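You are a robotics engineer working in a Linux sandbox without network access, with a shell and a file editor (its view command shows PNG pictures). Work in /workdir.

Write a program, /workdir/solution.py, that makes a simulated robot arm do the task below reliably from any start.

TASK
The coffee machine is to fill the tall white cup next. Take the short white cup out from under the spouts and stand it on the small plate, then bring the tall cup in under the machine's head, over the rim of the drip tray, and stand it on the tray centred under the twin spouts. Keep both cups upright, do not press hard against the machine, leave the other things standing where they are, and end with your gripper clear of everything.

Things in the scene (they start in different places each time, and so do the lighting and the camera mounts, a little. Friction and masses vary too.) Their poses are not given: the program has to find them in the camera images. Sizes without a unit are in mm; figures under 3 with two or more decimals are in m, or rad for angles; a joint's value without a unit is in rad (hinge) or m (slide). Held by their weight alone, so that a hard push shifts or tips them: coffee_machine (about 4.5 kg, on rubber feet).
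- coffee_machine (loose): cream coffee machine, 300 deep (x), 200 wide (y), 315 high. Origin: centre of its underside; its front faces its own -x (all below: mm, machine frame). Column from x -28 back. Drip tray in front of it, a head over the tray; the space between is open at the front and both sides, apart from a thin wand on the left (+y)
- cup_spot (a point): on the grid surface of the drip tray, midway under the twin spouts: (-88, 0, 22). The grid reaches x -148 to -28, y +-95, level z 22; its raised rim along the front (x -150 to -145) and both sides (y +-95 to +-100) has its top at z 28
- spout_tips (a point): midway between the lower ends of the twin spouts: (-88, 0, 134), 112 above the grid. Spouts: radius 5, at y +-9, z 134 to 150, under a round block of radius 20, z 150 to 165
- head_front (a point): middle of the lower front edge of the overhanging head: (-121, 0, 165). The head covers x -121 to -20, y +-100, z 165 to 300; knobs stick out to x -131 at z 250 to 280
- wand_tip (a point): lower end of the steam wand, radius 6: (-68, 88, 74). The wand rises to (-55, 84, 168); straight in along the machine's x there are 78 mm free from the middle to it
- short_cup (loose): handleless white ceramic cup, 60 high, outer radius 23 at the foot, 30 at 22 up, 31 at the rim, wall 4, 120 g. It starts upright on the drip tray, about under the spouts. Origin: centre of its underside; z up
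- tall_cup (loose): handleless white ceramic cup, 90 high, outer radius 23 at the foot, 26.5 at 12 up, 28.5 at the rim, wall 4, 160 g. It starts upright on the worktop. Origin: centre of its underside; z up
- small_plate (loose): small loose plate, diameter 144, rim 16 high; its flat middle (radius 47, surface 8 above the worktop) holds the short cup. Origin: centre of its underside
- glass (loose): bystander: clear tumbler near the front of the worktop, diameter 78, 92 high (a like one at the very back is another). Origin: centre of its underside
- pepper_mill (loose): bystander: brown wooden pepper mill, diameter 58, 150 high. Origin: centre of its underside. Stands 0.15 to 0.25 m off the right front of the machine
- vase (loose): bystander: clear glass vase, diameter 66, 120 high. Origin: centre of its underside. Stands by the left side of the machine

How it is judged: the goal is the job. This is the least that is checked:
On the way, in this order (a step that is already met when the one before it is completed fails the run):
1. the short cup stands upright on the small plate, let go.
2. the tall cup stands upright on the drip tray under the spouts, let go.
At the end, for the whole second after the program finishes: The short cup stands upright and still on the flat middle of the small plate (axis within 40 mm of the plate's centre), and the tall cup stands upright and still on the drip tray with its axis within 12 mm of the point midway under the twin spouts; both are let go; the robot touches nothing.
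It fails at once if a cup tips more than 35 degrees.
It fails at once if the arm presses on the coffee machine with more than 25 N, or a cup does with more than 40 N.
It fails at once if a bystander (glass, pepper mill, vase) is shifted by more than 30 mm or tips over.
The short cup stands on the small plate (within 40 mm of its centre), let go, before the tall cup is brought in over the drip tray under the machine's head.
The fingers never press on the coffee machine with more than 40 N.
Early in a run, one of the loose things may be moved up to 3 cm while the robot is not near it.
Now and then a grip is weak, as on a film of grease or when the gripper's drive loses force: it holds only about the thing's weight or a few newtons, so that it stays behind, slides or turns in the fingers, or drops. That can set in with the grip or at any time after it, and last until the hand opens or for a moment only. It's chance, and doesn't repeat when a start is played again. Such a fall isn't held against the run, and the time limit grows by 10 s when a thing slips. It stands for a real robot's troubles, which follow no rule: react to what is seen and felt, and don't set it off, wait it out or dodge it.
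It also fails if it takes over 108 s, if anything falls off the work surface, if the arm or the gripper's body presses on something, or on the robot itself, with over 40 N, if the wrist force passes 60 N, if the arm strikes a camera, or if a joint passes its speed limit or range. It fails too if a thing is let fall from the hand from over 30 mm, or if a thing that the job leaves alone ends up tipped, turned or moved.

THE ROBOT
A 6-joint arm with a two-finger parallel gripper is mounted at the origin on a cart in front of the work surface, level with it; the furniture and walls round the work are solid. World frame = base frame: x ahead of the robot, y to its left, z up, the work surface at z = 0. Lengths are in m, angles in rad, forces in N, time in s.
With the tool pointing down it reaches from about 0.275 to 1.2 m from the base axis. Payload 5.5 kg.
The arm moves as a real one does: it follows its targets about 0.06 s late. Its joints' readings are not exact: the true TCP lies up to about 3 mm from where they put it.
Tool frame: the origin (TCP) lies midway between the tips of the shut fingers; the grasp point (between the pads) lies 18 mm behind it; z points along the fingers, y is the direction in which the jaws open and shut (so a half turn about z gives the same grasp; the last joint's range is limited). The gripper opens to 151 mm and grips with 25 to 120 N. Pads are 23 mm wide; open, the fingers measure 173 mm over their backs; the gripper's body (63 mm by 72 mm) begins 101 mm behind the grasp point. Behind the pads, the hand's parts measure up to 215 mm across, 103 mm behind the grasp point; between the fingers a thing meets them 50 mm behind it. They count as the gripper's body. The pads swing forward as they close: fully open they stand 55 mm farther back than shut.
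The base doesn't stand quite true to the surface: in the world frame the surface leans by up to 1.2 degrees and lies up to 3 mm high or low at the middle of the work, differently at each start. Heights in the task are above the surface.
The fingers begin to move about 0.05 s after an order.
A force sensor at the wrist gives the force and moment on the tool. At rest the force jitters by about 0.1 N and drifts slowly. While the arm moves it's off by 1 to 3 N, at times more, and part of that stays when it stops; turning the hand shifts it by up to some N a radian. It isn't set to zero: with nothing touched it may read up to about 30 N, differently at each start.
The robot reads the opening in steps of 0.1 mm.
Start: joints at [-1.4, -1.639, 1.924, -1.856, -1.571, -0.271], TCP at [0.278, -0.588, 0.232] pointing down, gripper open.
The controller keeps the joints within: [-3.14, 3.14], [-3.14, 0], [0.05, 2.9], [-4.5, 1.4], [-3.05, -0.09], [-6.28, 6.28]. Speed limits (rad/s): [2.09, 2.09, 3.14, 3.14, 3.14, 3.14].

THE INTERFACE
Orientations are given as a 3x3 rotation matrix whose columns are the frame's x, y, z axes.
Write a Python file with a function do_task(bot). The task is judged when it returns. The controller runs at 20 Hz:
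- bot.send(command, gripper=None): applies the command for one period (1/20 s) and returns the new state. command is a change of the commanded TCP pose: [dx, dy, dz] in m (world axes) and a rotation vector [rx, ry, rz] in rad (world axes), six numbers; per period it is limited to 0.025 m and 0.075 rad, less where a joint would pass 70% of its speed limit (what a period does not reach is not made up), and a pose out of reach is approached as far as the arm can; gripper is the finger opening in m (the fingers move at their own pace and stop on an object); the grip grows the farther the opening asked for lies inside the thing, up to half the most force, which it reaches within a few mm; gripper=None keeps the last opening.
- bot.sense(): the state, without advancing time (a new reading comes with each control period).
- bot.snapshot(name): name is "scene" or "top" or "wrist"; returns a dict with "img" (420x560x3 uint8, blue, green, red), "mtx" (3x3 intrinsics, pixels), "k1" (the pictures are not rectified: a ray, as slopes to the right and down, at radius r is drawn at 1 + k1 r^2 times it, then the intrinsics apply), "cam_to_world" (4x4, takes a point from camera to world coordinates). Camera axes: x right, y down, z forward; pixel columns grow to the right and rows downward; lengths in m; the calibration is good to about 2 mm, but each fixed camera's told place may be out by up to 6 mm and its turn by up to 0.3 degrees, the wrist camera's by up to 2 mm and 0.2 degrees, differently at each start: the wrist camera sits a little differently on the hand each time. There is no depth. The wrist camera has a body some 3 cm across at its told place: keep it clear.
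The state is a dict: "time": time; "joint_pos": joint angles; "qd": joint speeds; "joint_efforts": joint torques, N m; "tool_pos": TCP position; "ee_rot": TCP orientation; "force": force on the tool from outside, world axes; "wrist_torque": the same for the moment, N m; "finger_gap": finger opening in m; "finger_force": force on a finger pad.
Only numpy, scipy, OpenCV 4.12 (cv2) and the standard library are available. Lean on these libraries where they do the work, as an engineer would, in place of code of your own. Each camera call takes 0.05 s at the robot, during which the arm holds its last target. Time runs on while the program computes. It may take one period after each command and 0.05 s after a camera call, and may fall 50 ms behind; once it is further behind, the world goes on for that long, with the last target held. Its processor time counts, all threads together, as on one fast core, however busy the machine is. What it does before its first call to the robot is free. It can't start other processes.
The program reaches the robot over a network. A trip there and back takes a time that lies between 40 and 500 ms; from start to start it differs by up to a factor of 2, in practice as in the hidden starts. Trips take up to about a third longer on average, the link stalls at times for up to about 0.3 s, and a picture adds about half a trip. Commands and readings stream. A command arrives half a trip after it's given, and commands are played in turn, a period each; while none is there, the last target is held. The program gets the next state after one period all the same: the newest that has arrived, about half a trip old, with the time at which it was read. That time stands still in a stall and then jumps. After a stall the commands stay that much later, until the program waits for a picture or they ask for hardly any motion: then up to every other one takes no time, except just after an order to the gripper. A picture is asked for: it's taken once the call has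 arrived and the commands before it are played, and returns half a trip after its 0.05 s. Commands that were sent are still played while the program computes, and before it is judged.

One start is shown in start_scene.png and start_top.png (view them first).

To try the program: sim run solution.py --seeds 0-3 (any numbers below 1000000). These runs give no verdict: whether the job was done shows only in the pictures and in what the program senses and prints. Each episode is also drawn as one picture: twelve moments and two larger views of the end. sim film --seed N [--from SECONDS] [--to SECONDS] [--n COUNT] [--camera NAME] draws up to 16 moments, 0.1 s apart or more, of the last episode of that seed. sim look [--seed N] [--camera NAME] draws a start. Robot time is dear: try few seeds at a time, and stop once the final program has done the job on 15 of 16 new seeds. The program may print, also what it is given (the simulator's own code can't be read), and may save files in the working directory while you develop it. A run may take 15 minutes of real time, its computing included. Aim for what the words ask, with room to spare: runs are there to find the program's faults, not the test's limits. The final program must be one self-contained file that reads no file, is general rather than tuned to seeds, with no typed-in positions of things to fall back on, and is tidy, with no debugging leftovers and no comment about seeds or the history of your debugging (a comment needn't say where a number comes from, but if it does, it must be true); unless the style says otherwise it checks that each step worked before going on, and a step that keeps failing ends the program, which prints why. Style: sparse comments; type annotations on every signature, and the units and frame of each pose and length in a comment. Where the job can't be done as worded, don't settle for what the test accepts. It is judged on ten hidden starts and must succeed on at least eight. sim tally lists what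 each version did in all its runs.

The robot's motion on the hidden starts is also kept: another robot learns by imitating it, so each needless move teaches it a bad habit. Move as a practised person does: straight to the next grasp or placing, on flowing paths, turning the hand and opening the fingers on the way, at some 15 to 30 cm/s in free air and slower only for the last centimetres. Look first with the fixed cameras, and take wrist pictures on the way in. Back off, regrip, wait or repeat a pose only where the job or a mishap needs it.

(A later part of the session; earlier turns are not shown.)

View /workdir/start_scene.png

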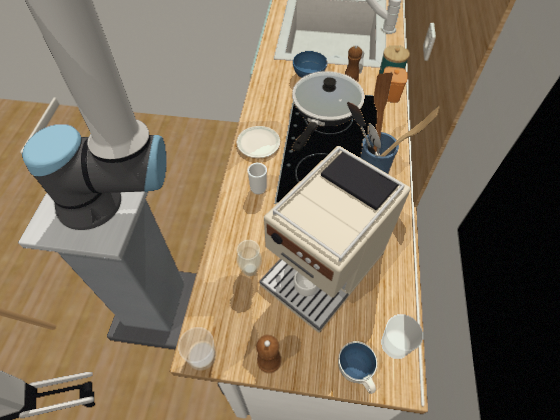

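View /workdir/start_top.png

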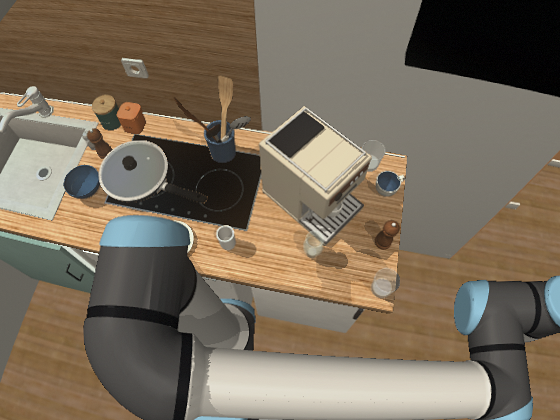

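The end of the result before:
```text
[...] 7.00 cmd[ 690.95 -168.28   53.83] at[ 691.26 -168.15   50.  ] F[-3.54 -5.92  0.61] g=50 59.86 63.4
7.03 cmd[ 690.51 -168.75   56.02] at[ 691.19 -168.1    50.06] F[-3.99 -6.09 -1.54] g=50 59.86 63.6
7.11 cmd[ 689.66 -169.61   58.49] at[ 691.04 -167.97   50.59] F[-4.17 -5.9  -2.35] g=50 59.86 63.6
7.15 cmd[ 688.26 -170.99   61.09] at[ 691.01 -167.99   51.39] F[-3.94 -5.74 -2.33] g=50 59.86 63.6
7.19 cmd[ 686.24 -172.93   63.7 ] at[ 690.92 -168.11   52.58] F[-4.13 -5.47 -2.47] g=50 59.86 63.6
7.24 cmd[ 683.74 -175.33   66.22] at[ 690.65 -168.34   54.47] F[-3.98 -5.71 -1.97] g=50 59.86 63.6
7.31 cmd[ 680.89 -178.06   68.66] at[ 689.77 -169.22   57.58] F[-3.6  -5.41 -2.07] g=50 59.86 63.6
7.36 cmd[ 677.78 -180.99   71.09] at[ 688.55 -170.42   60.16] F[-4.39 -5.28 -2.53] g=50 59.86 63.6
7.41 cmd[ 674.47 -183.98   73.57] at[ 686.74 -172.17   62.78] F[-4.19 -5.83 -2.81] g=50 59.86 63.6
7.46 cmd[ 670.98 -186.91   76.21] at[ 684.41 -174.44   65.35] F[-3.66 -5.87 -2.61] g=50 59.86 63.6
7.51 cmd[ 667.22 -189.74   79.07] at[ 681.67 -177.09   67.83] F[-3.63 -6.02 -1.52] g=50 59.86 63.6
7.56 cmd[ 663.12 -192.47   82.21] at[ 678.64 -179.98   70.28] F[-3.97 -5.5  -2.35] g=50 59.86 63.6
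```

```bash
cd /workdir && wc -l solution.py && sed -n 1,520p solution.py
```

```bash
cd /workdir && sed -n '520,$p' solution.py
```

```text
1115 solution.py
"""Swap the cups at the coffee machine: the short cup to the plate, the tall cup under the spouts.

Lengths are in m, angles in rad, forces in N, time in s. Frames:
  world    the robot's base frame
  surface  the world frame, tilted and raised onto the worktop
  thing    origin at the centre of a thing's underside, z up (the machine's front faces its -x)
  tool     origin at the TCP, z along the fingers, y across the jaws, x towards the wrist camera
A "pose" is a 4x4 matrix. A "hand" is [x, y, z, heading, pitch] in the world frame: the point
between the pads, the bearing of the fingers and how far they point below the horizontal.
A "waypoint" is a hand followed by the speed (m/s) of the stretch that leads to it.
"""
from __future__ import annotations

from collections import deque
from copy import deepcopy
from dataclasses import dataclass, replace
from itertools import product
from operator import itemgetter
from typing import Any, Iterable

import cv2
import numpy as np
from scipy.ndimage import maximum_filter, uniform_filter1d
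from scipy.spatial import ConvexHull
from scipy.spatial.transform import Rotation

Array = np.ndarray
cv2.setNumThreads(1)

# Outlines of the round things: (height, radius) from foot to top, m, thing frame.
PROFILES = {
    "short cup": np.array([(0, .023), (.022, .030), (.060, .031)]),
    "tall cup": np.array([(0, .023), (.012, .0265), (.090, .0285)]),
    "plate": np.array([(0, .047), (.016, .072)]),
    "glass": np.array([(0, .033), (.092, .039)]),
    "vase": np.array([(0, .019), (.020, .024), (.055, .033), (.100, .023), (.118, .029)]),
    "mill": np.array([(0, .029), (.035, .027), (.070, .019), (.100, .024), (.124, .024)]),
}
# Upright cylinders that contain them: (radius, height), m.
BULK = {"short cup": (.031, .060), "tall cup": (.0285, .090), "plate": (.072, .016),
        "glass": (.039, .092), "vase": (.033, .120), "mill": (.029, .150)}
CUPS = ("short cup", "tall cup")
BYSTANDERS = ("glass", "vase", "mill")
THINGS = ("machine", *PROFILES)
CUP_WALL = .004  # m
PLATE_SPOT = np.array([0, 0, .008])  # m, plate frame
CUP_SPOT = np.array([-.088, 0, .022])  # m, machine frame
# Boxes (lower corner, upper corner), m, machine frame: head, column, knobs, wand, tray.
MACHINE_BOXES = np.array([[(-.121, -.1, .165), (.15, .1, .315)], [(-.028, -.1, 0), (.15, .1, .3)],
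                          [(-.131, -.07, .25), (-.12, .07, .28)], [(-.074, .078, .068), (-.049, .094, .168)],
                          [(-.15, -.1, 0), (-.028, .1, .028)]])
SEARCH_AREA = ((.33, .80), (-.55, .55))  # m, world x and y: the worktop within easy reach

PINCH = .0235  # m from the TCP back to the middle of the pads when they hold a cup
OPEN = {"short cup": .080, "tall cup": .076}  # m, finger opening round a cup
GRIP_HEIGHT = {"short cup": .038, "tall cup": .058}  # m above the cup's foot
TOLERANCE = {"short cup": .022, "tall cup": .007}  # m between a placed cup's axis and its spot
HOVER = {"short cup": .004, "tall cup": .003}  # m above its spot, from where a cup feels its way down
ATTEMPTS = 7


class Mishap(Exception):
    """A step did not work out."""


# ---------------------------------------------------------------- geometry

def pose_of(shift: Iterable[float], turn: Iterable[float] = (0, 0, 0)) -> Array:
    """Pose from a shift (m) and a rotation vector (rad)."""
    pose = np.eye(4)
    pose[:3, :3], pose[:3, 3] = cv2.Rodrigues(np.array(turn, float))[0], shift
    return pose


def transform(pose: Array, points: Array) -> Array:
    return points @ pose[:3, :3].T + pose[:3, 3]


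def grid(*axes: Iterable[float]) -> Array:
    return np.stack(np.meshgrid(*axes, indexing="ij"), -1).reshape(-1, len(axes))


def apart(a: Array, b: Array) -> Array:
    """Horizontal distance (m) between points or hands."""
    return np.linalg.norm(a[..., :2] - b[..., :2], axis=-1)


def tool_pose(state: dict) -> Array:
    """World pose of the tool as the robot reports it."""
    pose = np.eye(4)
    pose[:3, :3], pose[:3, 3] = state["ee_rot"], state["tool_pos"]
    return pose


def hand_poses(hands: Array) -> Array:
    """World poses of the tool for hands (..., 5)."""
    ch, sh, cp, sp = np.cos(hands[..., 3]), np.sin(hands[..., 3]), np.cos(hands[..., 4]), np.sin(hands[..., 4])
    x, z = np.stack([sp * ch, sp * sh, cp], -1), np.stack([cp * ch, cp * sh, -sp], -1)
    poses = np.zeros((*hands.shape[:-1], 4, 4))
    poses[..., :3, :] = np.stack([x, np.cross(z, x), z, hands[..., :3] + PINCH * z], -1)
    poses[..., 3, 3] = 1
    return poses


def hand_of(tool: Array) -> Array:
    """The hand for a world pose of the tool."""
    heading, pitch = np.arctan2(tool[0, 1], -tool[1, 1]), np.arctan2(-tool[2, 2], tool[2, 0])
    return np.array([*(tool[:3, 3] - PINCH * tool[:3, 2]), heading, pitch])


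def drawn_back(hand: Array, back: float, up: float) -> Array:
    """A hand moved back along its heading and up (m)."""
    return hand + (-back * np.cos(hand[3]), -back * np.sin(hand[3]), up, 0, 0)


def finger_spheres(gap: float) -> Array:
    """Spheres (x, y, z, radius), m, tool frame, that cover the pads and their links at an opening (m)."""
    half = gap / 2
    back = .08 - np.sqrt(.08 ** 2 - min(half, .076) ** 2)
    pad = [np.linspace((x, half + .007, -back - .007, .008), (x, half + .009, -back - .055, .010), 6)
           for x in (-.005, .005)]
    outer = [np.linspace((x, half + .021, -back - .066, .010), (x, .024, -.155, .011), 8) for x in (-.014, .014)]
    inner = np.linspace((0, half - .002, -back - .064, .009), (0, .010, -.128, .011), 6)
    side = np.vstack([*pad, *outer, inner])
    return np.vstack([side, side * (1, -1, 1, 1)])


# Spheres (x, y, z, radius), m, tool frame: the gripper's body, then the wrist camera.
BODY_SPHERES = np.vstack([np.linspace((0, 0, -.165, .042), (0, 0, -.34, .052), 6), (.081, .0095, -.223, .022)])


def arm_points(tools: Array) -> Array:
    """World points (..., 7, 3), m, along the arm for tool poses: three in the wrist, two elbow, two shoulder."""
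    z = tools[..., :3, 2]
    wrist = tools[..., :3, 3] - .399 * z
    radius = np.maximum(np.hypot(wrist[..., 0], wrist[..., 1]), .175)
    pan = np.arctan2(wrist[..., 1], wrist[..., 0]) - np.arcsin(.174 / radius)
    side = np.stack([-np.sin(pan), np.cos(pan), 0 * pan], -1)
    axis = np.cross(z, side)
    wrist_2 = wrist - .12 * axis / np.linalg.norm(axis, axis=-1, keepdims=True)
    wrist_1 = wrist_2 - .174 * side
    shoulder = np.zeros_like(wrist) + (0, 0, .181)
    reach = np.linalg.norm(wrist_1 - shoulder, axis=-1, keepdims=True)
    out = (wrist_1 - shoulder) / reach
    along = np.clip((.613 ** 2 - .572 ** 2 + reach ** 2) / (2 * reach), 0, .613)
    elbow = shoulder + along * out + np.sqrt(.613 ** 2 - along ** 2) * np.cross(out, side)
    return np.stack([wrist, wrist_2, wrist_1, elbow, elbow + .176 * side, shoulder + .176 * side, shoulder], -2)


# ---------------------------------------------------------------- what the cameras see

def machine_edges() -> tuple[Array, Array]:
    """Points on the edges of the machine's dark patches (m, machine frame) and the edges' directions.

    Seen from outside, each edge runs with the dark side on its right.
    """
    lid = [((.041, -.065, .307), (.041, .065, .307), 14), ((.125, -.075, .304), (.055, -.075, .304), 8),
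           ((.055, .075, .304), (.125, .075, .304), 8)]
    panel = [((-.1225, .035, .286), (-.1225, -.08, .286), 12), ((-.1225, -.08, .245), (-.1225, .035, .245), 12),
             ((-.1225, .088, .249), (-.1225, .088, .279), 5), ((-.1225, -.088, .279), (-.1225, -.088, .249), 5)]
    bar = [((-.1245, -.04, .201), (-.1245, .04, .201), 10), ((-.1245, .045, .203), (-.1245, .045, .206), 4),
           ((-.1245, -.045, .206), (-.1245, -.045, .203), 4)]
    lines = lid + panel + bar
    for y in .019 * np.arange(-4, 5):  # the slots of the grid
        lines += [((-.132, y + .0028, .0222), (-.046, y + .0028, .0222), 4),
                  ((-.046, y - .0028, .0222), (-.132, y - .0028, .0222), 4),
                  ((-.1378, y - .0005, .0222), (-.1378, y + .0005, .0222), 2),
                  ((-.0382, y + .0005, .0222), (-.0382, y - .0005, .0222), 2)]
    points = np.vstack([np.linspace(a, b, n) for a, b, n in lines])
    runs = np.vstack([np.tile(np.subtract(b, a), (n, 1)) for a, b, n in lines])
    return points, runs / np.linalg.norm(runs, axis=1, keepdims=True)


MACHINE_EDGES = machine_edges()


def outline(name: str, eyes: Array, close: bool) -> tuple[Array, Array, Array]:
    """Edge points (n, k, 3), their directions and which of them show, seen from eyes (n, 3); m, thing frame."""
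    if name == "machine":
        points, runs = (np.broadcast_to(a, (len(eyes), *a.shape)) for a in MACHINE_EDGES)
        return points, runs, np.ones(points.shape[:2], bool)
    count = 36 if close else 24
    heights, radii = PROFILES[name].T
    slopes = np.diff(radii) / np.diff(heights)
    span, bearing, up = np.hypot(eyes[:, :1], eyes[:, 1:2]), np.arctan2(eyes[:, 1:2], eyes[:, :1]), eyes[:, 2:]
    full_turn = np.linspace(0, 2 * np.pi, count, endpoint=False)
    parts = []

    def ring(radius: float, height: float, angles: Array, shown: Array | bool) -> None:
        c, s = np.cos(bearing + angles), np.sin(bearing + angles)
        parts.append((np.stack([radius * c, radius * s, 0 * c + height], -1), np.stack([-s, c, 0 * c], -1),
                      np.broadcast_to(shown, c.shape)))

    ring(radii[-1], heights[-1], full_turn, True)
    if name in CUPS and close:
        ring(radii[-1] - CUP_WALL, heights[-1], full_turn, True)
    if name != "plate":
        near = np.linspace(-1.2, 1.2, count // 3)
        foot_shows = name in BYSTANDERS or span * np.cos(near) > radii[0] + slopes[0] * up
        ring(radii[0], 0, near, foot_shows)
        if name in CUPS and close:  # from steeply above, the bend in the wall hides the foot
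            ring(radii[1], heights[1], near, ~foot_shows)
        z = np.linspace(.06, .94, count // 3) * heights[-1]
        r, slope = np.interp(z, heights, radii), slopes[np.searchsorted(heights, z) - 1]
        graze = (r + slope * (up - z)) / span
        for side in (-1, 1):
            angle = bearing + side * np.arccos(np.clip(graze, -1, 1))
            c, s = np.cos(angle), np.sin(angle)
            parts.append((np.stack([r * c, r * s, 0 * c + z], -1), np.stack([slope * c, slope * s, 0 * c + 1], -1),
                          np.abs(graze) < .95))
    points, runs, shown = (np.concatenate(part, 1) for part in zip(*parts))
    return points, runs, shown


def sample(image: Array, pixels: Array) -> Array:
    """Bilinear samples at pixels (n, k, 2); zero outside the picture."""
    return cv2.remap(image, pixels.astype(np.float32), None, cv2.INTER_LINEAR)


class View:
    """One picture with its calibration, its colour and edge maps, and a mask of the robot."""

    def __init__(self, camera: str, shot: dict, state: dict) -> None:
        self.camera, self.close, self.k1 = camera, camera == "wrist", shot["k1"]
        self.told = np.array(shot["cam_to_world"])  # world pose of the camera
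        self.focal, self.centre = np.diag(shot["mtx"])[:2], np.array(shot["mtx"])[:2, 2]  # pixels
        blue, green, red = cv2.split(cv2.log(cv2.GaussianBlur(shot["img"].astype(np.float32), (0, 0), .7) + 6))
        self.light = (blue + green + red) / 3
        self.pale = blue - red  # low on wood, high on white things, in shadow as well
        self.brown = red - green
        self.channels = cv2.merge([cv2.exp(self.light / 2) / 5, 1.5 * self.pale])
        gx, gy = (cv2.split(cv2.Sobel(self.channels, -1, dx, 1 - dx, scale=1 / 8)) for dx in (1, 0))
        xx, yy, xy = (a[0] * b[0] + a[1] * b[1] for a, b in ((gx, gx), (gy, gy), (gx, gy)))
        scale = 1 / (xx + yy + .025 ** 2)
        # Cosine and sine of twice the gradient's angle, fading where there is no edge.
        self.edges = cv2.GaussianBlur(cv2.merge([(xx - yy) * scale, 2 * xy * scale]), (0, 0), .9)
        self.free = self.mask_robot(tool_pose(state), state["finger_gap"])

    def project(self, pose: Array, points: Array) -> Array:
        """Pixels of world points (m) for a world pose of the camera."""
        local = (points - pose[:3, 3]) @ pose[:3, :3]
        slopes = np.clip(local[..., :2] / np.maximum(local[..., 2:], 1e-3), -1.2, 1.2)
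        return slopes * (1 + self.k1 * (slopes[..., :1] ** 2 + slopes[..., 1:] ** 2)) * self.focal + self.centre

    def mask_robot(self, tool: Array, gap: float) -> Array:
        """One where the robot is not in the picture, for a world pose of the tool and an opening (m)."""
        free = np.ones(self.light.shape, np.float32)
        spheres = finger_spheres(gap) if self.close else np.vstack([finger_spheres(gap), BODY_SPHERES[:-1]])
        centres, radii = transform(tool, spheres[:, :3]), spheres[:, 3]
        if self.close:
            free[322:, 75:405] = 0  # the gripper's body
        else:
            joints = arm_points(tool)
            links = np.linspace(joints[:-1], joints[1:], 14).reshape(-1, 3)
            centres, radii = np.vstack([centres, links]), np.r_[radii, np.full(len(links), .075)]
        depths = (centres - self.told[:3, 3]) @ self.told[:3, 2]
        for pixel, radius, depth in zip(self.project(self.told, centres), radii, depths):
            if depth > .04:
                cv2.circle(free, pixel.astype(int).tolist(), int(self.focal[0] * radius / depth) + 2, 0, -1)
        return free

    def edge_offsets(self, pixels: Array, normals: Array, reach: int, brightening: bool) -> tuple[Array, Array]:
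        """Distance (pixels) along each normal to the likeliest edge within reach, and a robust weight for it."""
        steps = np.arange(-reach - 1, reach + 1.1, .25)
        profile = sample(self.channels, pixels[:, None] + steps[:, None] * normals[:, None])
        change, steps = profile[:, 4:] - profile[:, :-4], steps[2:-2]
        strength = np.maximum(change[..., 0], 0) if brightening else np.linalg.norm(change, axis=-1)
        peaks = (strength == maximum_filter(strength, (1, 5))) & (np.abs(steps) <= reach)
        appeal = peaks * strength / (strength + .05) * np.exp(-(steps / reach) ** 2)
        rows, best = np.arange(len(pixels)), np.clip(appeal.argmax(1), 2, len(steps) - 3)
        before, at, after = (strength[rows, best + k] for k in (-2, 0, 2))
        offsets = steps[best] + np.clip(.25 * (after - before) / np.maximum(2 * at - before - after, 1e-6), -.25, .25)
        return offsets, (appeal.max(1) > 0) * at ** 2 / (at ** 2 + .025 ** 2) / (1 + (offsets / (.35 * reach)) ** 2)


# ---------------------------------------------------------------- the estimate of the scene

class Scene:
    """Gaussian estimate of the worktop, the cameras' errors and the things' poses, fitted to edges.

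    Each part has a shift (m) and a rotation vector (rad): the surface about the middle of the
    search area, a camera in its own frame, a thing in the surface frame.
    """

    SLOT = {name: slice(6 * i, 6 * i + 6) for i, name in enumerate(("surface", "scene", "top", "wrist", *THINGS))}
    MIDDLE = np.array([*np.mean(SEARCH_AREA, 1), 0])  # m, world
    STANDING = np.array([.01, .01, .0004, .002, .002, 1e-4])  # spread of a thing on its support
    HELD = np.array([.008, .008, .008, .12, .12, 1e-4])  # spread of a cup in the fingers
    IN_SIGHT = .3  # least share of a thing's edges that must show
    GOOD_MATCH = .24

    def __init__(self) -> None:
        self.mean = np.zeros(6 * len(self.SLOT))
        self.cov = np.eye(len(self.mean)) * 1e-8
        self.known: list[str] = []
        self.loosen("surface", np.array([1e-4, 1e-4, .0025, .011, .011, 1e-4]))
        for camera, shift, turn in (("scene", .004, .003), ("top", .004, .003), ("wrist", .0012, .002)):
            self.loosen(camera, np.repeat([shift, turn], 3))

    def loosen(self, name: str, spread: Array) -> None:
        slot = self.SLOT[name]
        self.cov[slot, :] = self.cov[:, slot] = 0
        self.cov[slot, slot] = np.diag(spread ** 2)

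    def params(self, name: str) -> Array:
        """A part's six numbers, as a writable slice."""
        return self.mean[self.SLOT[name]]

    def local_pose(self, name: str) -> Array:
        return pose_of(self.params(name)[:3], self.params(name)[3:])

    def surface(self) -> Array:
        """World pose of the surface frame."""
        return pose_of(self.MIDDLE) @ self.local_pose("surface") @ pose_of(-self.MIDDLE)

    def pose(self, name: str) -> Array:
        """World pose of a thing."""
        return self.surface() @ self.local_pose(name)

    def foot(self, name: str) -> Array:
        """World position (m) of a thing's origin."""
        return self.pose(name)[:3, 3]

    def camera(self, view: View) -> Array:
        """Corrected world pose of a view's camera."""
        return view.told @ self.local_pose(view.camera)

    def in_machine(self, points: Array) -> Array:
        """World points (m) in the machine's frame."""
        return transform(np.linalg.inv(self.pose("machine")), points)

    def put(self, name: str, pose: Array) -> None:
        """Take a round thing to be at a world pose; its turn about its own axis is dropped."""
        local = np.linalg.inv(self.surface()) @ pose
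        turn = Rotation.align_vectors([local[:3, 2]], [(0, 0, 1)])[0].as_rotvec()
        self.params(name)[:] = *local[:3, 3], *turn

    def stand(self, name: str, foot: Array) -> None:
        """Take a round thing to stand upright on a world point (m)."""
        self.params(name)[:] = *transform(np.linalg.inv(self.surface()), foot), 0, 0, 0
        if name not in self.known:
            self.known.append(name)

    def hidden(self, name: str, eye: Array, points: Array) -> Array:
        """Which points of a thing lie behind the machine or a cup, seen from the eye; m, world."""
        result = np.zeros(points.shape[:-1], bool)
        for other in ("machine", *CUPS):
            if other not in self.known or (other == name and other in CUPS):
                continue
            inverse = np.linalg.inv(self.pose(other))
            start = transform(inverse, eye)
            rays = transform(inverse, points) - start
            if other == "machine":
                for box in MACHINE_BOXES[:2]:  # shrunk, so that they do not hide their own faces
                    low, high = ((corner - start) / rays for corner in box + [(.003, .003, .003), (0, -.003, -.018)])
                    enter, leave = np.minimum(low, high).max(-1), np.maximum(low, high).min(-1)
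                    result |= (enter < leave) & (enter < 1) & (leave > 0)
            else:
                radius, height = BULK[other]
                level, fall = rays[..., :2], rays[..., 2]
                nearest = np.clip(-(level @ start[:2]) / (level ** 2).sum(-1),
                                  (height - start[2]) / fall, np.minimum(1, -start[2] / fall))
                miss = np.linalg.norm(start[:2] + nearest[..., None] * level, axis=-1)
                result |= (miss < radius + .003) & (start[2] + fall < height)
        return result

    def edges_seen(self, name: str, view: View, shifts: Array) -> tuple[Array, Array, Array, Array]:
        """For world shifts (n, 3), m, of a thing: its edge points (thing frame), pixels, normals, visibility."""
        pose, camera = self.pose(name), self.camera(view)
        eye = camera[:3, 3]
        local, runs, shown = outline(name, (eye - pose[:3, 3] - shifts) @ pose[:3, :3], view.close)
        points = transform(pose, local)
        moved = points + shifts[:, None]
        pixels = view.project(camera, moved)
        along = view.project(camera, moved + .001 * runs @ pose[:3, :3].T) - pixels
        normals = along[..., ::-1] * (1, -1) / (np.hypot(along[..., :1], along[..., 1:]) + 1e-9)
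        hidden = self.hidden(name, eye, points[:1] if name == "machine" else moved)
        return local, pixels, normals, shown & ~hidden & (sample(view.free, pixels) > .99)

    def match(self, name: str, views: list[View], shifts: Array = np.zeros((1, 3))) -> tuple[Array, Array]:
        """How well a thing's edges lie on the pictures' edges at each world shift (m), and the share in sight."""
        total = seen = np.zeros(len(shifts))
        for view in views:
            _, pixels, normals, shown = self.edges_seen(name, view, shifts)
            edges, nx, ny = sample(view.edges, pixels), normals[..., 0], normals[..., 1]
            total = total + ((edges[..., 0] * (nx * nx - ny * ny) + edges[..., 1] * 2 * nx * ny) * shown).mean(1)
            seen = seen + shown.mean(1)
        return total / (seen + .25), seen

    def refine(self, name: str, views: list[View]) -> None:
        """Iterated Kalman update of the whole estimate from the edges of one thing."""
        prior, information = self.mean.copy(), np.linalg.inv(self.cov)
        wide = (8, 6) if name == "machine" and not all(view.close for view in views) else ()
        for reach in (*wide, 5, 4, 3, 2, 2):  # pixels searched to either side of an edge
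            hessian, gradient = information.copy(), information @ (prior - self.mean)
            for view in views:
                local, pixels, normals, shown = (a[0] for a in self.edges_seen(name, view, np.zeros((1, 3))))
                if name == "machine" and not view.close and reach > 3:  # one slot could be taken for the next
                    shown = shown & (local[:, 2] > .1)
                if shown.sum() < 12:
                    continue
                local, pixels, normals = local[shown], pixels[shown], normals[shown]
                offsets, weights = view.edge_offsets(pixels, normals, reach, name == "machine")
                columns = np.r_[self.SLOT["surface"], self.SLOT[view.camera], self.SLOT[name]]
                jacobian = np.empty((len(local), len(columns)))
                for k, column in enumerate(columns):
                    self.mean[column] += 1e-5
                    moved = view.project(self.camera(view), transform(self.pose(name), local))
                    self.mean[column] -= 1e-5
                    jacobian[:, k] = ((moved - pixels) * normals).sum(1) / 1e-5
                weighted = jacobian.T * weights / (1.5 if view.close else 2.) ** 2
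                hessian[np.ix_(columns, columns)] += weighted @ jacobian
                gradient[columns] += weighted @ offsets
            self.mean += np.linalg.solve(hessian, gradient)
        self.cov = np.linalg.inv(hessian)

    def seek(self, name: str, views: list[View], reach: float) -> tuple[float, Array]:
        """The best match within reach (m) of a thing's last place, and the thing's six numbers there."""
        start, slope = self.params(name).copy(), self.surface()[:3, :3]
        steps = .003 * np.arange(-round(reach / .003), round(reach / .003) + 1)
        best = (-np.inf, start)
        for turn in (0, -.05, .05, -.1, .1, -.15, .15) if name == "machine" else (0,):
            self.params(name)[5] = start[5] + turn
            shifts = grid(steps, steps, [0])
            for _ in range(2):  # coarse, then fine
                quality = self.match(name, views, shifts @ slope.T)[0] - 1.2 * np.linalg.norm(shifts, axis=1)
                shift = shifts[quality.argmax()]
                shifts = shift + grid(.001 * np.arange(-2, 3), .001 * np.arange(-2, 3), [0])
            if quality.max() > best[0]:
                best = (float(quality.max()), start + np.r_[shift, 0, 0, turn])
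            if best[0] > .36:
                break
        self.params(name)[:] = start
        return best

    def locate(self, name: str, views: list[View], reach: float = .042) -> float:
        """Measure afresh a standing thing within reach (m) of its last place; returns the match, 0 if none."""
        quality, params = self.seek(name, views, reach)
        if quality < self.GOOD_MATCH:
            return 0.
        self.params(name)[:] = params
        if name not in BYSTANDERS:
            self.loosen(name, self.STANDING + (0, 0, 0, 0, 0, .04 * (name == "machine")))
            self.refine(name, views)
        return quality

    def recheck(self, names: Iterable[str], views: list[View]) -> None:
        """Follow any of the things that is in sight and has been moved."""
        for name in names:
            here, seen = self.match(name, views)
            if seen[0] > self.IN_SIGHT and here[0] < (.42 if name in BYSTANDERS else .47):
                quality, params = self.seek(name, views, .036)
                if quality > here[0] + .05 and apart(params, self.params(name)) > .005:
                    self.locate(name, views)

    def find_machine(self, views: list[View]) -> None:
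        """Match the cream top with its black lid in the pictures redrawn at the top's height."""
        step, half = .005, 34  # m per cell; cells from the template's middle to its edge
        xs, ys = (np.arange(low - .2, high + .2, step) for low, high in SEARCH_AREA)
        plane = grid(xs, ys, [.3]).reshape(len(xs), len(ys), 3)
        plan = sum(np.exp(sample(view.light, view.project(view.told, plane))) for view in views)
        cells = step * np.moveaxis(np.mgrid[-half:half + 1, -half:half + 1], 0, -1)
        best = (-np.inf, 0., 0., 0.)
        for yaw in np.radians(np.arange(-90, 91, 4)):
            x, y = cells @ (np.cos(yaw), np.sin(yaw)), cells @ (-np.sin(yaw), np.cos(yaw))
            top = (x > -.115) & (x < .145) & (np.abs(y) < .095)
            cream = ~((x > .042) & (x < .135) & (np.abs(y) < .075))
            template = np.where(top, cream - cream[top].mean(), 0).astype(np.float32)
            _, score, _, (column, row) = cv2.minMaxLoc(cv2.matchTemplate(plan, template, cv2.TM_CCORR))
            best = max(best, (score, xs[row + half], ys[column + half], yaw))
        self.params("machine")[[0, 1, 5]] = best[1:]
        self.known.append("machine")

    def colour_fit(self, name: str, views: list[View], feet: Array) -> Array:
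        """How far the colours inside a thing standing on each of feet (m, world) suit it, 0 to 1."""
        height, radius = PROFILES[name][-1]
        levels = {"plate": [.6], "glass": [.05], "vase": [.1, .3]}.get(name, [.15, .4, .65, .9])
        points = feet[:, None] + grid([-.4 * radius, .4 * radius], [-.4 * radius, .4 * radius],
                                      height * np.array(levels))
        cream = transform(self.pose("machine"), grid([-.08, -.05, 0], [-.05, 0, .05], [.3]))[None]
        total = seen = np.zeros(len(feet))
        for view in views:
            camera = self.camera(view)
            pixels, reference = view.project(camera, points), view.project(camera, cream)
            light, pale, brown = (sample(image, pixels) - np.median(sample(image, reference))
                                  for image in (view.light, view.pale, view.brown))
            if name == "mill":
                fit = np.clip((brown - .2) / .15, 0, 1)
            else:
                least_pale, least_light = -.2 if name in BYSTANDERS else -.1, -.6 if name == "plate" else -1.3
                fit = np.clip((pale - least_pale) / .08 + 1, 0, 1) * (pale < .4) * (light > least_light)
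            shown = (sample(view.free, pixels) > .99) & ~self.hidden(name, camera[:3, 3], points)
            total, seen = total + (fit * shown).sum(1), seen + shown.sum(1)
        return total / (seen + 1)

    def find(self, name: str, views: list[View]) -> float:
        """Search the worktop for a standing round thing with the fixed cameras; returns the best match."""
        xs, ys = (np.arange(low, high, .005) for low, high in SEARCH_AREA)
        feet = transform(self.surface(), grid(xs, ys, [0]))
        x, y, _ = self.in_machine(feet).T
        free = (np.abs(x) > .165) | (np.abs(y) > .115)
        if name == "vase":  # by the machine's left side
            free &= (np.abs(x) < .25) & (y > 0) & (y < .28)
        elif name == "mill":  # off the machine's front
            free &= (x < 0) & (np.hypot(x + .15, y) < .38)
        for other in set(self.known) - {"machine", name}:
            free &= apart(feet, self.foot(other)) > BULK[other][0] + .025
        colour = np.zeros(len(feet))
        colour[free] = self.colour_fit(name, views, feet[free])
        contrast = colour - .8 * cv2.blur(colour.reshape(len(xs), len(ys)), (25, 25)).ravel()
        likely = np.argsort(-contrast)[:2000]
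        self.stand(name, feet[0])
        quality = self.match(name, views, feet[likely] - feet[0])[0] * np.sqrt(colour[likely])
        self.stand(name, feet[likely[quality.argmax()]])
        return float(quality.max())

    def fit_held(self, name: str, view: View, pose: Array, tilts: Array, shifts: Array) -> tuple[float, Array]:
        """The best match and world pose of a held cup, tried from a world pose with turns about its rim.

        The turns are rotation vectors (rad) and the shifts tried with each are in m, all in world axes.
```

```text
        The turns are rotation vectors (rad) and the shifts tried with each are in m, all in world axes.
        """
        trial, rim, starts = deepcopy(self), transform(pose, np.array([0, 0, BULK[name][1]])), []
        for tilt in tilts:
            tilted = pose_of(rim, tilt) @ pose_of(-rim) @ pose
            trial.put(name, tilted)
            quality = trial.match(name, [view], shifts)[0]
            starts.append((quality.max(), pose_of(shifts[quality.argmax()]) @ tilted))
        fits = []
        for _, start in sorted(starts, key=itemgetter(0))[-3:]:
            trial.put(name, start)
            trial.cov = np.eye(len(trial.mean)) * 1e-10
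            trial.loosen(name, self.HELD)
            trial.refine(name, [view])
            fits.append((float(trial.match(name, [view])[0][0]), trial.pose(name)))
        return max(fits, key=itemgetter(0))

    def find_held(self, name: str, view: View, tool: Array) -> tuple[float, Array]:
        """The best match and world pose of a cup that may have slid or turned in the fingers of the tool."""
        across, up, expected = tool[:3, 1], np.array([0, 0, 1]), self.pose(name)
        quality, pose = self.fit_held(name, view, expected, np.zeros((1, 3)), grid(*[.001 * np.arange(-3, 4)] * 3))
        best = (quality + .03, pose)  # a cup that has stayed put is likelier
        if quality > .56:
            return best
        slides = .0015 * grid(np.arange(-8, 9), np.arange(-26, 9)) @ np.array([np.cross(up, across), up])
        rough = self.fit_held(name, view, expected, np.outer((-.2, 0, .2), across), slides)
        best = max(best, rough, key=itemgetter(0))
        sight = transform(best[1], np.array([0, 0, BULK[name][1]])) - view.told[:3, 3]
        sight /= np.linalg.norm(sight)
        slides = grid(.002 * np.arange(-5, 6), .0007 * np.arange(-4, 5)) @ np.array([sight, np.cross(sight, across)])
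        fine = self.fit_held(name, view, best[1], np.outer(.04 * np.arange(-6, 7), across), slides)
        return max(best, fine, key=itemgetter(0))


# ---------------------------------------------------------------- planning

PERIOD = .05  # s
FAST, NEAR, SLOW = .28, .14, .06  # m/s
TURN_RATE = 1.0  # rad/s
MARGIN, TIGHT_MARGIN = .028, .018  # m of clearance aimed for: from the loose things; from machine, plate, worktop
BLOCKED = 15.  # cost of a path that all but touches something
MAX_HEADING = 1.6  # rad; beyond it the wrist would reach in over the back of the worktop
PITCHES = np.radians([26, 30, 34, 38, 42])
LIFT = .011  # m above the grid: over the tray's rim, and with the tall cup still below the spouts
# Ways out from a cup's place with the cup: back along the heading (m), up (m), speed (m/s).
UNDER_HEAD_WAY = {
    "short cup": np.array([(0, LIFT, SLOW), (.035, .030, .10), (.075, .060, NEAR), (.105, .090, FAST)]),
    "tall cup": np.array([(0, LIFT, SLOW), (.040, .013, .09), (.072, .036, NEAR), (.108, .075, FAST)])}
UPWARD_WAY = np.array([(0, .015, SLOW), (0, .045, NEAR)])


@dataclass
class Grip:
    """A cup in the fingers, its pose in the tool frame, and the pitch (rad) at which the hand carries it."""
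    name: str
    pose: Array
    pitch: float

    @staticmethod
    def clean(name: str, pitch: float) -> Grip:
        """An upright cup taken at its grip height with the hand at a pitch (rad)."""
        return Grip(name, np.linalg.inv(hand_poses(np.array([0, 0, GRIP_HEIGHT[name], 0, pitch]))), pitch)

    @property
    def lean(self) -> float:
        """The change of pitch (rad) that would bring the cup upright."""
        return float(np.arctan2(-self.pose[2, 2], self.pose[0, 2]) - self.pitch)

    def hands(self, foot: Array, headings: Array) -> Array:
        """Hands (n, 5), one for each heading, with which the cup just stands on a world point (m)."""
        hands = np.c_[np.zeros((len(headings), 3)), headings, np.full(len(headings), self.pitch)]
        hands[:, :3] = foot - (hand_poses(hands) @ self.pose)[:, :3, 3]
        hands[:, 2] += PROFILES[self.name][0, 1] * abs(np.sin(self.lean))
        return hands


@dataclass
class Dock:
    """How the hand meets a cup's place: the waypoints that lead out with the cup and without, and their cost."""
    cost: float
    loaded: Array
    empty: Array

    @property
    def heading(self) -> float:
        return float(self.empty[0, 3])


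def clearances(scene: Scene, hands: Array, gap: float, load: Grip | None, docking: str = "") -> Array:
    """Least distance, in margins, of the robot and its load from each obstacle along n paths of hands (n, k, 5).

    When docking at a cup's place, that cup is no obstacle, nor is what it stands on to the load.
    """
    tools = hand_poses(hands)
    spheres = np.vstack([finger_spheres(gap), BODY_SPHERES])
    robot = slice(len(spheres) + 3 if docking else None)
    if load:
        axis = grid([0], [0], np.linspace(.018, BULK[load.name][1] - .014, 3))
        spheres = np.vstack([spheres, np.c_[transform(load.pose, axis), np.full(3, .033)]])
    arm = arm_points(tools)
    centres = spheres[:, :3] @ tools[..., :3, :3].swapaxes(-1, -2) + tools[..., None, :3, 3]
    centres, radii = np.concatenate([arm[..., :3, :], centres], -2), np.r_[np.full(3, .065), spheres[:, 3]]
    elbow_fold = (np.linalg.norm(arm[..., 2, :] - arm[..., 6, :], axis=-1).min(1) - .19) / .06
    local = scene.in_machine(centres[..., robot, :])
    result = [elbow_fold, (local[..., 2] - radii[robot]).min((1, 2)) / TIGHT_MARGIN]
    for low, high in MACHINE_BOXES:
        outside = np.maximum(np.maximum(low - local, local - high), 0)
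        result.append((np.sqrt((outside ** 2).sum(-1)) - radii[robot]).min((1, 2)) / TIGHT_MARGIN)
    for name, (radius, height) in BULK.items():
        if name != docking and not (load and name == load.name):
            part, margin = (robot, TIGHT_MARGIN) if name == "plate" else (slice(None), MARGIN)
            x, y, z = np.moveaxis(centres[..., part, :] - scene.foot(name), -1, 0)
            distance = np.hypot(np.maximum(np.hypot(x, y) - radius, 0), np.maximum(z - height, 0))
            result.append((distance - radii[part]).min((1, 2)) / margin)
    return np.stack(result, 1)


def crowding(room: Array) -> Array:
    """Cost of passing obstacles closer than the margin."""
    return .5 * (np.maximum(1 / np.maximum(room, .02) - 1, 0) ** 1.3).sum(1)


def way_out(hands: Array, way: Array, veer: float) -> Array:
    """Waypoints (n, k, 6) away from n hands; once the fingertips are out they bear left by veer m per m."""
    back, up, speed = np.vstack([(0, 0, SLOW), way]).T
    left = veer * np.maximum(back - .04, 0)
    cos, sin = np.cos(hands[:, 3:4]), np.sin(hands[:, 3:4])
    route = np.repeat(np.c_[hands, np.zeros(len(hands))][:, None], len(back), 1)
    route[..., 0] -= back * cos + left * sin
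    route[..., 1] -= back * sin - left * cos
    route[..., 2] += up
    route[..., 5] = speed
    return route


def way_in(route: Array) -> Array:
    """The waypoints of a way out, travelled the other way."""
    return np.c_[route[::-1, :5], np.r_[NEAR, route[:0:-1, 5]]]


def over_tray(scene: Scene, point: Array) -> bool:
    """Whether a cup at a world point (m) is over the drip tray."""
    x, y, _ = scene.in_machine(point)
    return bool(-.16 < x < 0 and abs(y) < .11)


def plan_dock(scene: Scene, grip: Grip, foot: Array, heading: float, swing: float) -> Dock:
    """The clearest dock at a cup standing on foot (m, world), within swing of a heading (rad)."""
    turns = .08 * np.arange(-round(swing / .08), round(swing / .08) + 1)
    turns = turns[(heading + turns < MAX_HEADING) | (turns <= 0)]
    hands = grip.hands(foot, heading + turns)
    if over_tray(scene, foot):
        way, slope, veers = UNDER_HEAD_WAY[grip.name], max(hands[0, 4], .55), (0, .4, -.4)
    else:
        way, slope, veers = UPWARD_WAY, .9, (0,)
    empty_way = np.array([(length * np.cos(slope), length * np.sin(slope), speed)
                          for length, speed in ((.055, .11), (.085, FAST), (.12, FAST))])
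    best = None
    for veer in veers:
        loaded, empty = way_out(hands, way, veer), way_out(hands, empty_way, veer)
        room = np.minimum(clearances(scene, empty[..., :5], OPEN[grip.name], None, grip.name),
                          clearances(scene, loaded[..., :5], 2 * BULK[grip.name][0], grip, grip.name))
        cost = crowding(room) + .4 * turns ** 2 + .2 * abs(veer)
        if best is None or cost.min() < best.cost:
            best = Dock(float(cost.min()), loaded[cost.argmin()], empty[cost.argmin()])
        if best.cost < .2:
            break
    return best


def plan_transit(scene: Scene, worktop: Array, start: Array, goal: Array, gap: float, load: Grip | None) -> Array:
    """Waypoints of a short, clear arc between two hands that keeps any load over the worktop."""
    share = (1 - np.cos(np.linspace(0, np.pi, 19)))[:, None] / 2
    line = start + share * (goal - start)
    middle = (start[:2] + goal[:2]) / 2
    bulges = [bulge / bulge.max() for bulge in (share ** a * (1 - share) ** b
                                                for a, b in ((.45, .45), (.3, .9), (.9, .3)))]
    top, level = max(start[2], goal[2]), line[:, 2:3]  # m, world z
    swerves = [0 * share] + [depth * bulge for depth, bulge in product((.04, .08, .12), bulges)]  # m, towards the base
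    rises = [0 * share] + [height * bulge for height, bulge in product((.03, .06), bulges)]  # m
    rises += [np.minimum(height * bulges[0], top + ceiling - level)
              for height, ceiling in product((.12, .2), (0, .03, .055, .08, .12))]
    inward, up = np.r_[-middle / np.linalg.norm(middle), 0, 0, 0], np.eye(5)[2]
    arcs = np.array([line + swerve * inward + rise * up for swerve, rise in product(swerves, rises)])
    efforts = 2 * np.linalg.norm(np.diff(arcs[..., :3], axis=1), axis=-1).sum(1) + np.abs(arcs - line).max(1).sum(1)
    if load:
        efforts += 8 * np.maximum(beyond(worktop, arcs).max(1) - .015, 0)
    # An obstacle that is close at either end is only asked to come no closer.
    at_ends = clearances(scene, np.array([[start, goal]]), gap, load)
    allowance, wanted = np.maximum(.3 - at_ends, 0), np.clip(at_ends, .3, 1.2)
    best = (np.inf, line)
    for batch in np.array_split(np.argsort(efforts), 12):
        if efforts[batch[0]] > best[0]:
            break
        cost = crowding((clearances(scene, arcs[batch, 1:-1], gap, load) + allowance) / wanted) + efforts[batch]
        if cost.min() < best[0]:
            best = (cost.min(), arcs[batch[cost.argmin()]])
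    if best[0] >= BLOCKED:
        raise Mishap("there is no clear path")
    return np.c_[best[1][1:], np.full(len(share) - 1, FAST)]


def beyond(hull: Array, points: Array) -> Array:
    """How far (m) world points lie outside a convex outline given by the equations of its sides."""
    return (points[..., :2] @ hull[:, :2].T + hull[:, 2]).max(-1)


def trajectory(start: Array, waypoints: Array) -> Array:
    """Hands, one per period, through waypoints, with rounded corners and a soft start and stop."""
    hands = np.vstack([start, waypoints[:, :5]])
    steps = np.diff(hands, axis=0)
    arm = arm_points(hand_poses(hands))
    wrist = arm[:, 2] - arm[:, 6]  # m from the shoulder, world axes
    wrist_speed = np.minimum(.4, 1.1 * np.linalg.norm(wrist[1:], axis=1))  # m/s; spares the shoulder's speed
    durations = np.max([np.linalg.norm(steps[:, :3], axis=1) / waypoints[:, 5],
                        np.linalg.norm(steps[:, 3:], axis=1) / TURN_RATE,
                        np.linalg.norm(np.diff(wrist, axis=0), axis=1) / wrist_speed], axis=0)
    knots = np.r_[0, np.cumsum(durations + 1e-6)]
    times = np.arange(-3 * PERIOD, knots[-1] + 5 * PERIOD, PERIOD)
    path = np.stack([np.interp(times, knots, column) for column in hands.T], 1)
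    for _ in range(2):
        path = uniform_filter1d(path, 5, axis=0, mode="nearest")
    return path


# ---------------------------------------------------------------- the robot

class Robot:
    """Streams motions to the arm and keeps watch on the wrist force and the grip."""

    BUMP = 15.  # N of sudden change that counts as a collision
    FIRM = 40.  # N on a pad in a sound grip
    SLIP = .0002  # m of change in the opening; the cups taper, so sliding shows in it
    LEAD = .0009  # m by which the order may run ahead of the arm on touching down, which bounds the force

    def __init__(self, bot: Any) -> None:
        self.bot = bot
        self.state = bot.sense()
        self.target = tool_pose(self.state)  # ordered world pose of the tool
        self.opening = self.state["finger_gap"]  # m, ordered
        self.held_gap: float | None = None  # m, the opening of the grip that is being watched
        self.forces = deque([self.state["force"]], maxlen=16)  # N, world axes

    @property
    def hand(self) -> Array:
        return hand_of(self.target)

    @property
    def holding(self) -> bool:
        return self.state["finger_gap"] > self.opening + .0015

    @property
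    def firm(self) -> bool:
        return self.holding and self.state["finger_force"] > self.FIRM

    @property
    def slipping(self) -> bool:
        return self.held_gap is not None and (
            not self.firm or abs(self.state["finger_gap"] - self.held_gap) > self.SLIP)

    def step(self, pose: Array) -> None:
        """Order a world pose of the tool for one period."""
        turn = Rotation.from_matrix(pose[:3, :3] @ self.target[:3, :3].T).as_rotvec()
        self.state = self.bot.send(np.r_[pose[:3, 3] - self.target[:3, 3], turn], self.opening)
        self.target = pose
        self.forces.append(self.state["force"])

    def move(self, waypoints: Array) -> None:
        """Follow waypoints; back off from a collision, brake if the cup slips."""
        path = trajectory(self.hand, waypoints)
        self.forces = deque([self.state["force"]], maxlen=16)
        for i, pose in enumerate(hand_poses(path)):
            self.step(pose)
            if np.linalg.norm(self.forces[-1] - self.forces[0]) > self.BUMP:
                self.play(path, i - np.cumsum([2, 2, 2, 2, 1.5, 1, .7, .4, .2]))
                raise Mishap("the hand met something")
            if self.slipping:
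                self.play(path, i + np.cumsum([.7, .45, .2]))
                raise Mishap("the cup is slipping")

    def play(self, path: Array, places: Array) -> None:
        """Order the hands at some places, counted in periods, along a path."""
        hands = np.stack([np.interp(places, np.arange(len(path)), column) for column in path.T], 1)
        for pose in hand_poses(hands):
            self.step(pose)

    def touch_down(self, depth: float) -> None:
        """Creep down by at most depth (m), until the load is felt to stand."""
        floor, unloaded = self.target[2, 3] - depth, np.median(self.forces, axis=0)[2]  # m and N, world z
        for _ in range(120):
            height = self.state["tool_pos"][2]
            if self.state["force"][2] - unloaded > 2.5 or height < floor + .0003:
                return
< truncated lines 294-306 >
...       return

    def open(self, opening: float) -> None:
        """Open the fingers to an opening (m)."""
        self.opening, self.held_gap = opening, None
        for _ in range(40):
            self.step(self.target)
            if self.state["finger_gap"] > opening - .012:
                return
        raise Mishap("the fingers do not open")

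    def look(self, *cameras: str) -> list[View]:
        shots = [self.bot.snapshot(camera) for camera in cameras]
        self.state = self.bot.sense()
        if np.linalg.norm(self.state["tool_pos"] - self.target[:3, 3]) > .005:  # the controller cut a motion short
            self.target = hand_poses(hand_of(tool_pose(self.state)))
        return [View(camera, shot, self.state) for camera, shot in zip(cameras, shots)]


# ---------------------------------------------------------------- the job

class Job:
    """Moves the cups, checks each step, and recovers from slips."""

    def __init__(self, bot: Any) -> None:
        self.robot, self.scene = Robot(bot), Scene()
        self.load: Grip | None = None
        self.lost = False  # whether the cup in question has to be searched for
        self.exit = np.empty((0, 6))  # waypoints that take the hand out of where it is
        self.worktop = np.empty((0, 3))  # sides of an area known to be worktop, world frame

    @property
    def facing(self) -> float:
        """The heading (rad) that leads straight into the machine."""
        return float(self.scene.params("machine")[5])

    def spot(self, name: str) -> Array:
        """World point (m) on which a cup's foot is to stand."""
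        if name == "short cup":
            return transform(self.scene.pose("plate"), PLATE_SPOT)
        return transform(self.scene.pose("machine"), CUP_SPOT)

    def in_place(self, name: str) -> bool:
        return not (self.load or self.lost) and apart(self.scene.foot(name), self.spot(name)) < TOLERANCE[name]

    def look(self, *cameras: str) -> list[View]:
        views = self.robot.look(*cameras)
        if self.load:
            self.scene.put(self.load.name, tool_pose(self.robot.state) @ self.load.pose)
        return views

    def survey(self) -> None:
        """Find everything with the fixed cameras; the short cup, hidden by the head, is seen on the way in."""
        scene, views = Scene(), self.look("scene", "top")
        scene.find_machine(views)
        if not scene.locate("machine", views, .015):
            raise Mishap("the machine is not to be seen")
        for name in ("plate", "tall cup", "mill", "vase", "glass"):
            if scene.find(name, views) < .2:
                raise Mishap(f"the {name} is not to be seen")
            scene.locate(name, views, .006)
        tray = transform(scene.pose("machine"), CUP_SPOT)
        self.worktop = ConvexHull([tray[:2], *(scene.foot(name)[:2] for name in scene.known[1:])]).equations
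        scene.stand("short cup", tray)
        self.scene = scene

    def dock(self, grip: Grip, foot: Array, heading: float, swing: float) -> Dock:
        """A clear dock at a world point (m), within swing of a heading (rad)."""
        options = []
        for share in (1, .5, 0) if abs(grip.lean) > .03 else (1,):  # of a slipped cup's lean that is taken out
            levelled = replace(grip, pitch=grip.pitch + share * grip.lean)
            dock = plan_dock(self.scene, levelled, foot, heading, swing)
            options.append((dock.cost + 8 * abs(levelled.lean), dock))
        cost, dock = min(options, key=itemgetter(0))
        if cost >= BLOCKED:
            raise Mishap(f"there is no room for the hand round the {grip.name}")
        return dock

    def choose_grip(self, name: str) -> Grip:
        """The grip whose pitch leaves most room both where the cup is and where it goes."""
        grips, places = [Grip.clean(name, pitch) for pitch in PITCHES], (self.scene.foot(name), self.spot(name))
        costs = [sum(plan_dock(self.scene, grip, foot, self.facing, .8).cost for foot in places) for grip in grips]
        return grips[int(np.argmin(costs))]

    def travel(self, goal: Array) -> None:
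        """Leave the last place and go on to a hand in one motion."""
        start = self.exit[-1, :5] if len(self.exit) else self.robot.hand
        arc = plan_transit(self.scene, self.worktop, start, goal, self.robot.opening, self.load)
        route, self.exit = np.vstack([self.exit, arc]), np.empty((0, 6))
        self.robot.move(route)

    def approach(self, grip: Grip) -> None:
        """Bring the open fingers round a cup, with a close look at it on the way."""
        scene, robot, name = self.scene, self.robot, grip.name
        dock = self.dock(grip, scene.foot(name), self.facing, .8)
        robot.opening = OPEN[name]
        self.travel(dock.empty[-1, :5])
        if over_tray(scene, scene.foot(name)):
            views, machine = self.look("scene", "wrist"), scene.pose("machine")
            if not scene.locate("machine", views):
                raise Mishap("the machine is not where it was")
            scene.stand(name, transform(scene.pose("machine") @ np.linalg.inv(machine), scene.foot(name)))
            for bystander in BYSTANDERS:
                if scene.match(bystander, views[:1])[1][0] > scene.IN_SIGHT:
                    scene.locate(bystander, views[:1], .036)
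        else:
            views = self.look("wrist")
        if not scene.locate(name, views[-1:]):
            self.lost = True
            raise Mishap(f"the {name} is not where it was")
        robot.move(way_in(self.dock(grip, scene.foot(name), dock.heading, .24).empty)[1:])

    def pick(self, name: str) -> None:
        scene, robot, grip = self.scene, self.robot, self.choose_grip(name)
        again = plan_dock(scene, grip, scene.foot(name), robot.hand[3], .24)
        if apart(robot.hand, scene.foot(name)) < .02 and again.cost < BLOCKED:  # the fingers are still round it
            self.exit = np.empty((0, 6))
            if np.abs(again.empty[0, :5] - robot.hand).max() > .002:
                robot.move(again.empty[:1])
        else:
            self.approach(grip)
        width = 2 * BULK[name][0]
        robot.close(width)
        self.load = Grip(name, np.linalg.inv(robot.target) @ scene.pose(name), robot.hand[4])
        scene.recheck([thing for thing in THINGS if thing != name], self.look("scene"))
        if not robot.firm or abs(robot.state["finger_gap"] - width) > .008:
            self.release(scene.foot(name))
            raise Mishap(f"the grip on the {name} is not sound")
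        robot.held_gap = robot.state["finger_gap"]
        self.exit = plan_dock(scene, self.load, scene.foot(name), robot.hand[3], 0).loaded[1:]

    def see_load(self, view: View) -> tuple[float, float]:
        """Measure how the cup sits; returns how far it is from a clean grip's height (m) and from upright (rad)."""
        name, tool = self.load.name, tool_pose(self.robot.state)
        quality, pose = self.scene.find_held(name, view, tool)
        if not self.robot.holding or (quality < .3 and self.robot.state["finger_force"] < 1):
            self.load, self.lost = None, True
            raise Mishap(f"the {name} is no longer in the fingers")
        if quality < .3:  # felt but not made out
            pose = tool @ self.load.pose
        self.load = Grip(name, np.linalg.inv(tool) @ pose, self.robot.hand[4])
        self.scene.put(name, pose)
        return abs(hand_of(tool)[2] - pose[2, 3] - GRIP_HEIGHT[name]), float(np.arccos(min(pose[2, 2], 1)))

    def deliver(self, name: str) -> None:
        """Carry the held cup to its spot, with a look at it and the spot on the way, and stand it there."""
        scene, robot = self.scene, self.robot
        if apart(scene.foot(name), self.spot(name)) > .05:
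            self.travel(self.dock(self.load, self.spot(name), self.facing, .8).loaded[-1, :5])
        elif len(self.exit):
            route, self.exit = self.exit[:1], np.empty((0, 6))
            robot.move(route)
        if name == "short cup":
            views = self.look("scene", "wrist")
            scene.recheck(("plate", *BYSTANDERS), views[:1])
        else:
            views = self.look("wrist")
        slide, tilt = self.see_load(views[-1])
        if name == "tall cup" and (slide > .009 or tilt > .12):
            raise Mishap("the tall cup has shifted too far in the fingers to pass under the head")
        self.lower(self.spot(name), HOVER[name])

    def lower(self, foot: Array, hover: float) -> None:
        """Stand the held cup on a nearby world point (m), feeling its way down the last stretch, hover (m)."""
        robot, hand = self.robot, self.robot.hand
        route = way_in(self.dock(self.load, foot, hand[3], .24).loaded)
        distance, floor = apart(hand, route[-1]), route[-1, 2]
        route = route[apart(route, route[-1]) < max(distance - .015, 1e-6)]
        route[-1, 2] += hover
        ceiling = hand[2] if distance < .004 else max(hand[2], floor + LIFT)
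        route = np.vstack([(*hand[:2], ceiling, *hand[3:], SLOW), route])
        route[:, 2] = np.minimum(route[:, 2], ceiling)
        robot.move(route)
        robot.touch_down(robot.hand[2] - floor + .004)
        self.release(foot)

    def release(self, foot: Array) -> None:
        """Let the cup go on a world point (m) and see that it stands."""
        scene, robot, name = self.scene, self.robot, self.load.name
        robot.open(OPEN[name])
        self.load = None
        scene.stand(name, foot)
        self.lost = not scene.locate(name, self.look("wrist"), .021)
        if self.lost:
            raise Mishap(f"the {name} does not stand where it was let go")
        route = self.way_clear(name)
        route[:, :3] += robot.hand[:3] - route[0, :3]
        self.exit = route[1:] if over_tray(scene, foot) else route[1:3]

    def way_clear(self, name: str) -> Array:
        """Waypoints that lead the open hand, turned as it is, from a standing cup."""
        heading, pitch = self.robot.hand[3:]
        return plan_dock(self.scene, Grip.clean(name, pitch), self.scene.foot(name), heading, 0).empty

    def refuge(self) -> Array:
        """The nearest world point (m) on which the held cup can be stood."""
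        scene, name = self.scene, self.load.name
        foot = scene.foot(name)
        if over_tray(scene, foot):
            on_grid = np.clip(scene.in_machine(foot), (-.117, -.04, CUP_SPOT[2]), (-.07, .04, CUP_SPOT[2]))
            return transform(scene.pose("machine"), on_grid)
        below = transform(np.linalg.inv(scene.surface()), foot) * (1, 1, 0)
        steps = .015 * np.arange(-14, 15)
        feet = transform(scene.surface(), below + grid(steps, steps, [0]))
        x, y, _ = scene.in_machine(feet).T
        free = (beyond(self.worktop, feet) < .01) & ((x < -.2) | (np.abs(y) > .19))
        for other in set(BULK) - {name}:
            free &= apart(feet, scene.foot(other)) > BULK[other][0] + (.04 if other == "plate" else .07)
        feet = feet[free][np.argsort(apart(feet[free], foot))]
        candidates = list(feet[:60:3])
        if name == "short cup" and (not len(feet) or apart(foot, self.spot(name)) < apart(foot, feet[0]) + .1):
            candidates.insert(0, self.spot(name))
        for candidate in candidates:
            if plan_dock(scene, self.load, candidate, self.robot.hand[3], .4).cost < 2:
                return candidate
        raise Mishap(f"there is nowhere to stand the {name}")

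    def rescue(self) -> None:
        """After a mishap with a cup in the fingers: keep it if it still sits well, else stand it down."""
        scene, robot, name = self.scene, self.robot, self.load.name
        robot.held_gap, self.exit = None, np.empty((0, 6))
        slide, tilt = self.see_load(self.look("wrist")[0])
        foot = scene.foot(name)
        if robot.firm and slide < .007 and tilt < .1 and scene.params(name)[2] > .04 and not over_tray(scene, foot):
            robot.held_gap = robot.state["finger_gap"]
            return
        refuge = self.refuge()
        if apart(foot, refuge) > .02 and not over_tray(scene, refuge):
            self.travel(self.dock(self.load, refuge, robot.hand[3], .4).loaded[-1, :5])
            self.see_load(self.look("wrist")[0])
        self.lower(refuge, .007)

    def search(self, name: str) -> None:
        """Draw the open hand back and look for a cup standing on the tray, the plate or the worktop."""
        self.robot.open(OPEN[name])
        hand, self.exit = self.robot.hand, np.empty((0, 6))
        under_head = over_tray(self.scene, hand[:3])
        if hand[2] < .16 or under_head:
            self.travel(drawn_back(hand, .09, .06) if under_head else drawn_back(hand, .04, .07))
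        views, trials = self.look("scene", "top", "wrist"), []
        self.scene.recheck(BYSTANDERS, views[:1])
        for foot in (self.spot("tall cup"), self.spot("short cup"), None):
            trial = deepcopy(self.scene)
            if foot is None:
                trial.find(name, views[:2])
            else:
                trial.stand(name, foot)
            other, = set(CUPS) - {name}
            quality = trial.locate(name, views, .009 if foot is None else .045)
            trials.append((quality * (apart(trial.foot(name), trial.foot(other)) > .05), trial))
        qualities, scenes = zip(*trials)
        if max(qualities) < .33:
            raise Mishap(f"the {name} is not to be seen standing anywhere; it may have fallen over")
        self.scene, self.lost = scenes[int(np.argmax(qualities))], False

    def leave(self) -> None:
        """Draw the hand clear and see that the tall cup has stayed on its spot."""
        outside = self.way_clear("tall cup")[-1, :5]
        self.travel(drawn_back(outside, .025, .035))
        self.lost = not self.scene.locate("tall cup", self.look("wrist"), .021)

    def bring(self, name: str) -> None:
        """Get a cup onto its spot from wherever it is."""
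        if self.load:
            self.rescue()
        if self.lost:
            self.search(name)
        if not self.in_place(name):
            if not self.load:
                self.pick(name)
            self.deliver(name)
        if name == CUPS[-1] and self.in_place(name):
            self.leave()
        if not self.in_place(name):
            raise Mishap(f"the {name} is not on its spot")


def do_task(bot: Any) -> None:
    job = Job(bot)
    for step, arguments in ((job.survey, ()), *((job.bring, (name,)) for name in CUPS)):
        for _ in range(ATTEMPTS):
            try:
                step(*arguments)
                break
            except Mishap as mishap:
                print(f"At {job.robot.state['time']:.1f} s: {mishap}.")
        else:
            print(f"Giving up after {ATTEMPTS} attempts, for the reason above.")
            return
    short, tall = (1000 * apart(job.scene.foot(name), job.spot(name)) for name in CUPS)
    print(f"Done. As seen: short cup {short:.1f} mm from the plate's centre, tall cup {tall:.1f} mm from the spot.")
```

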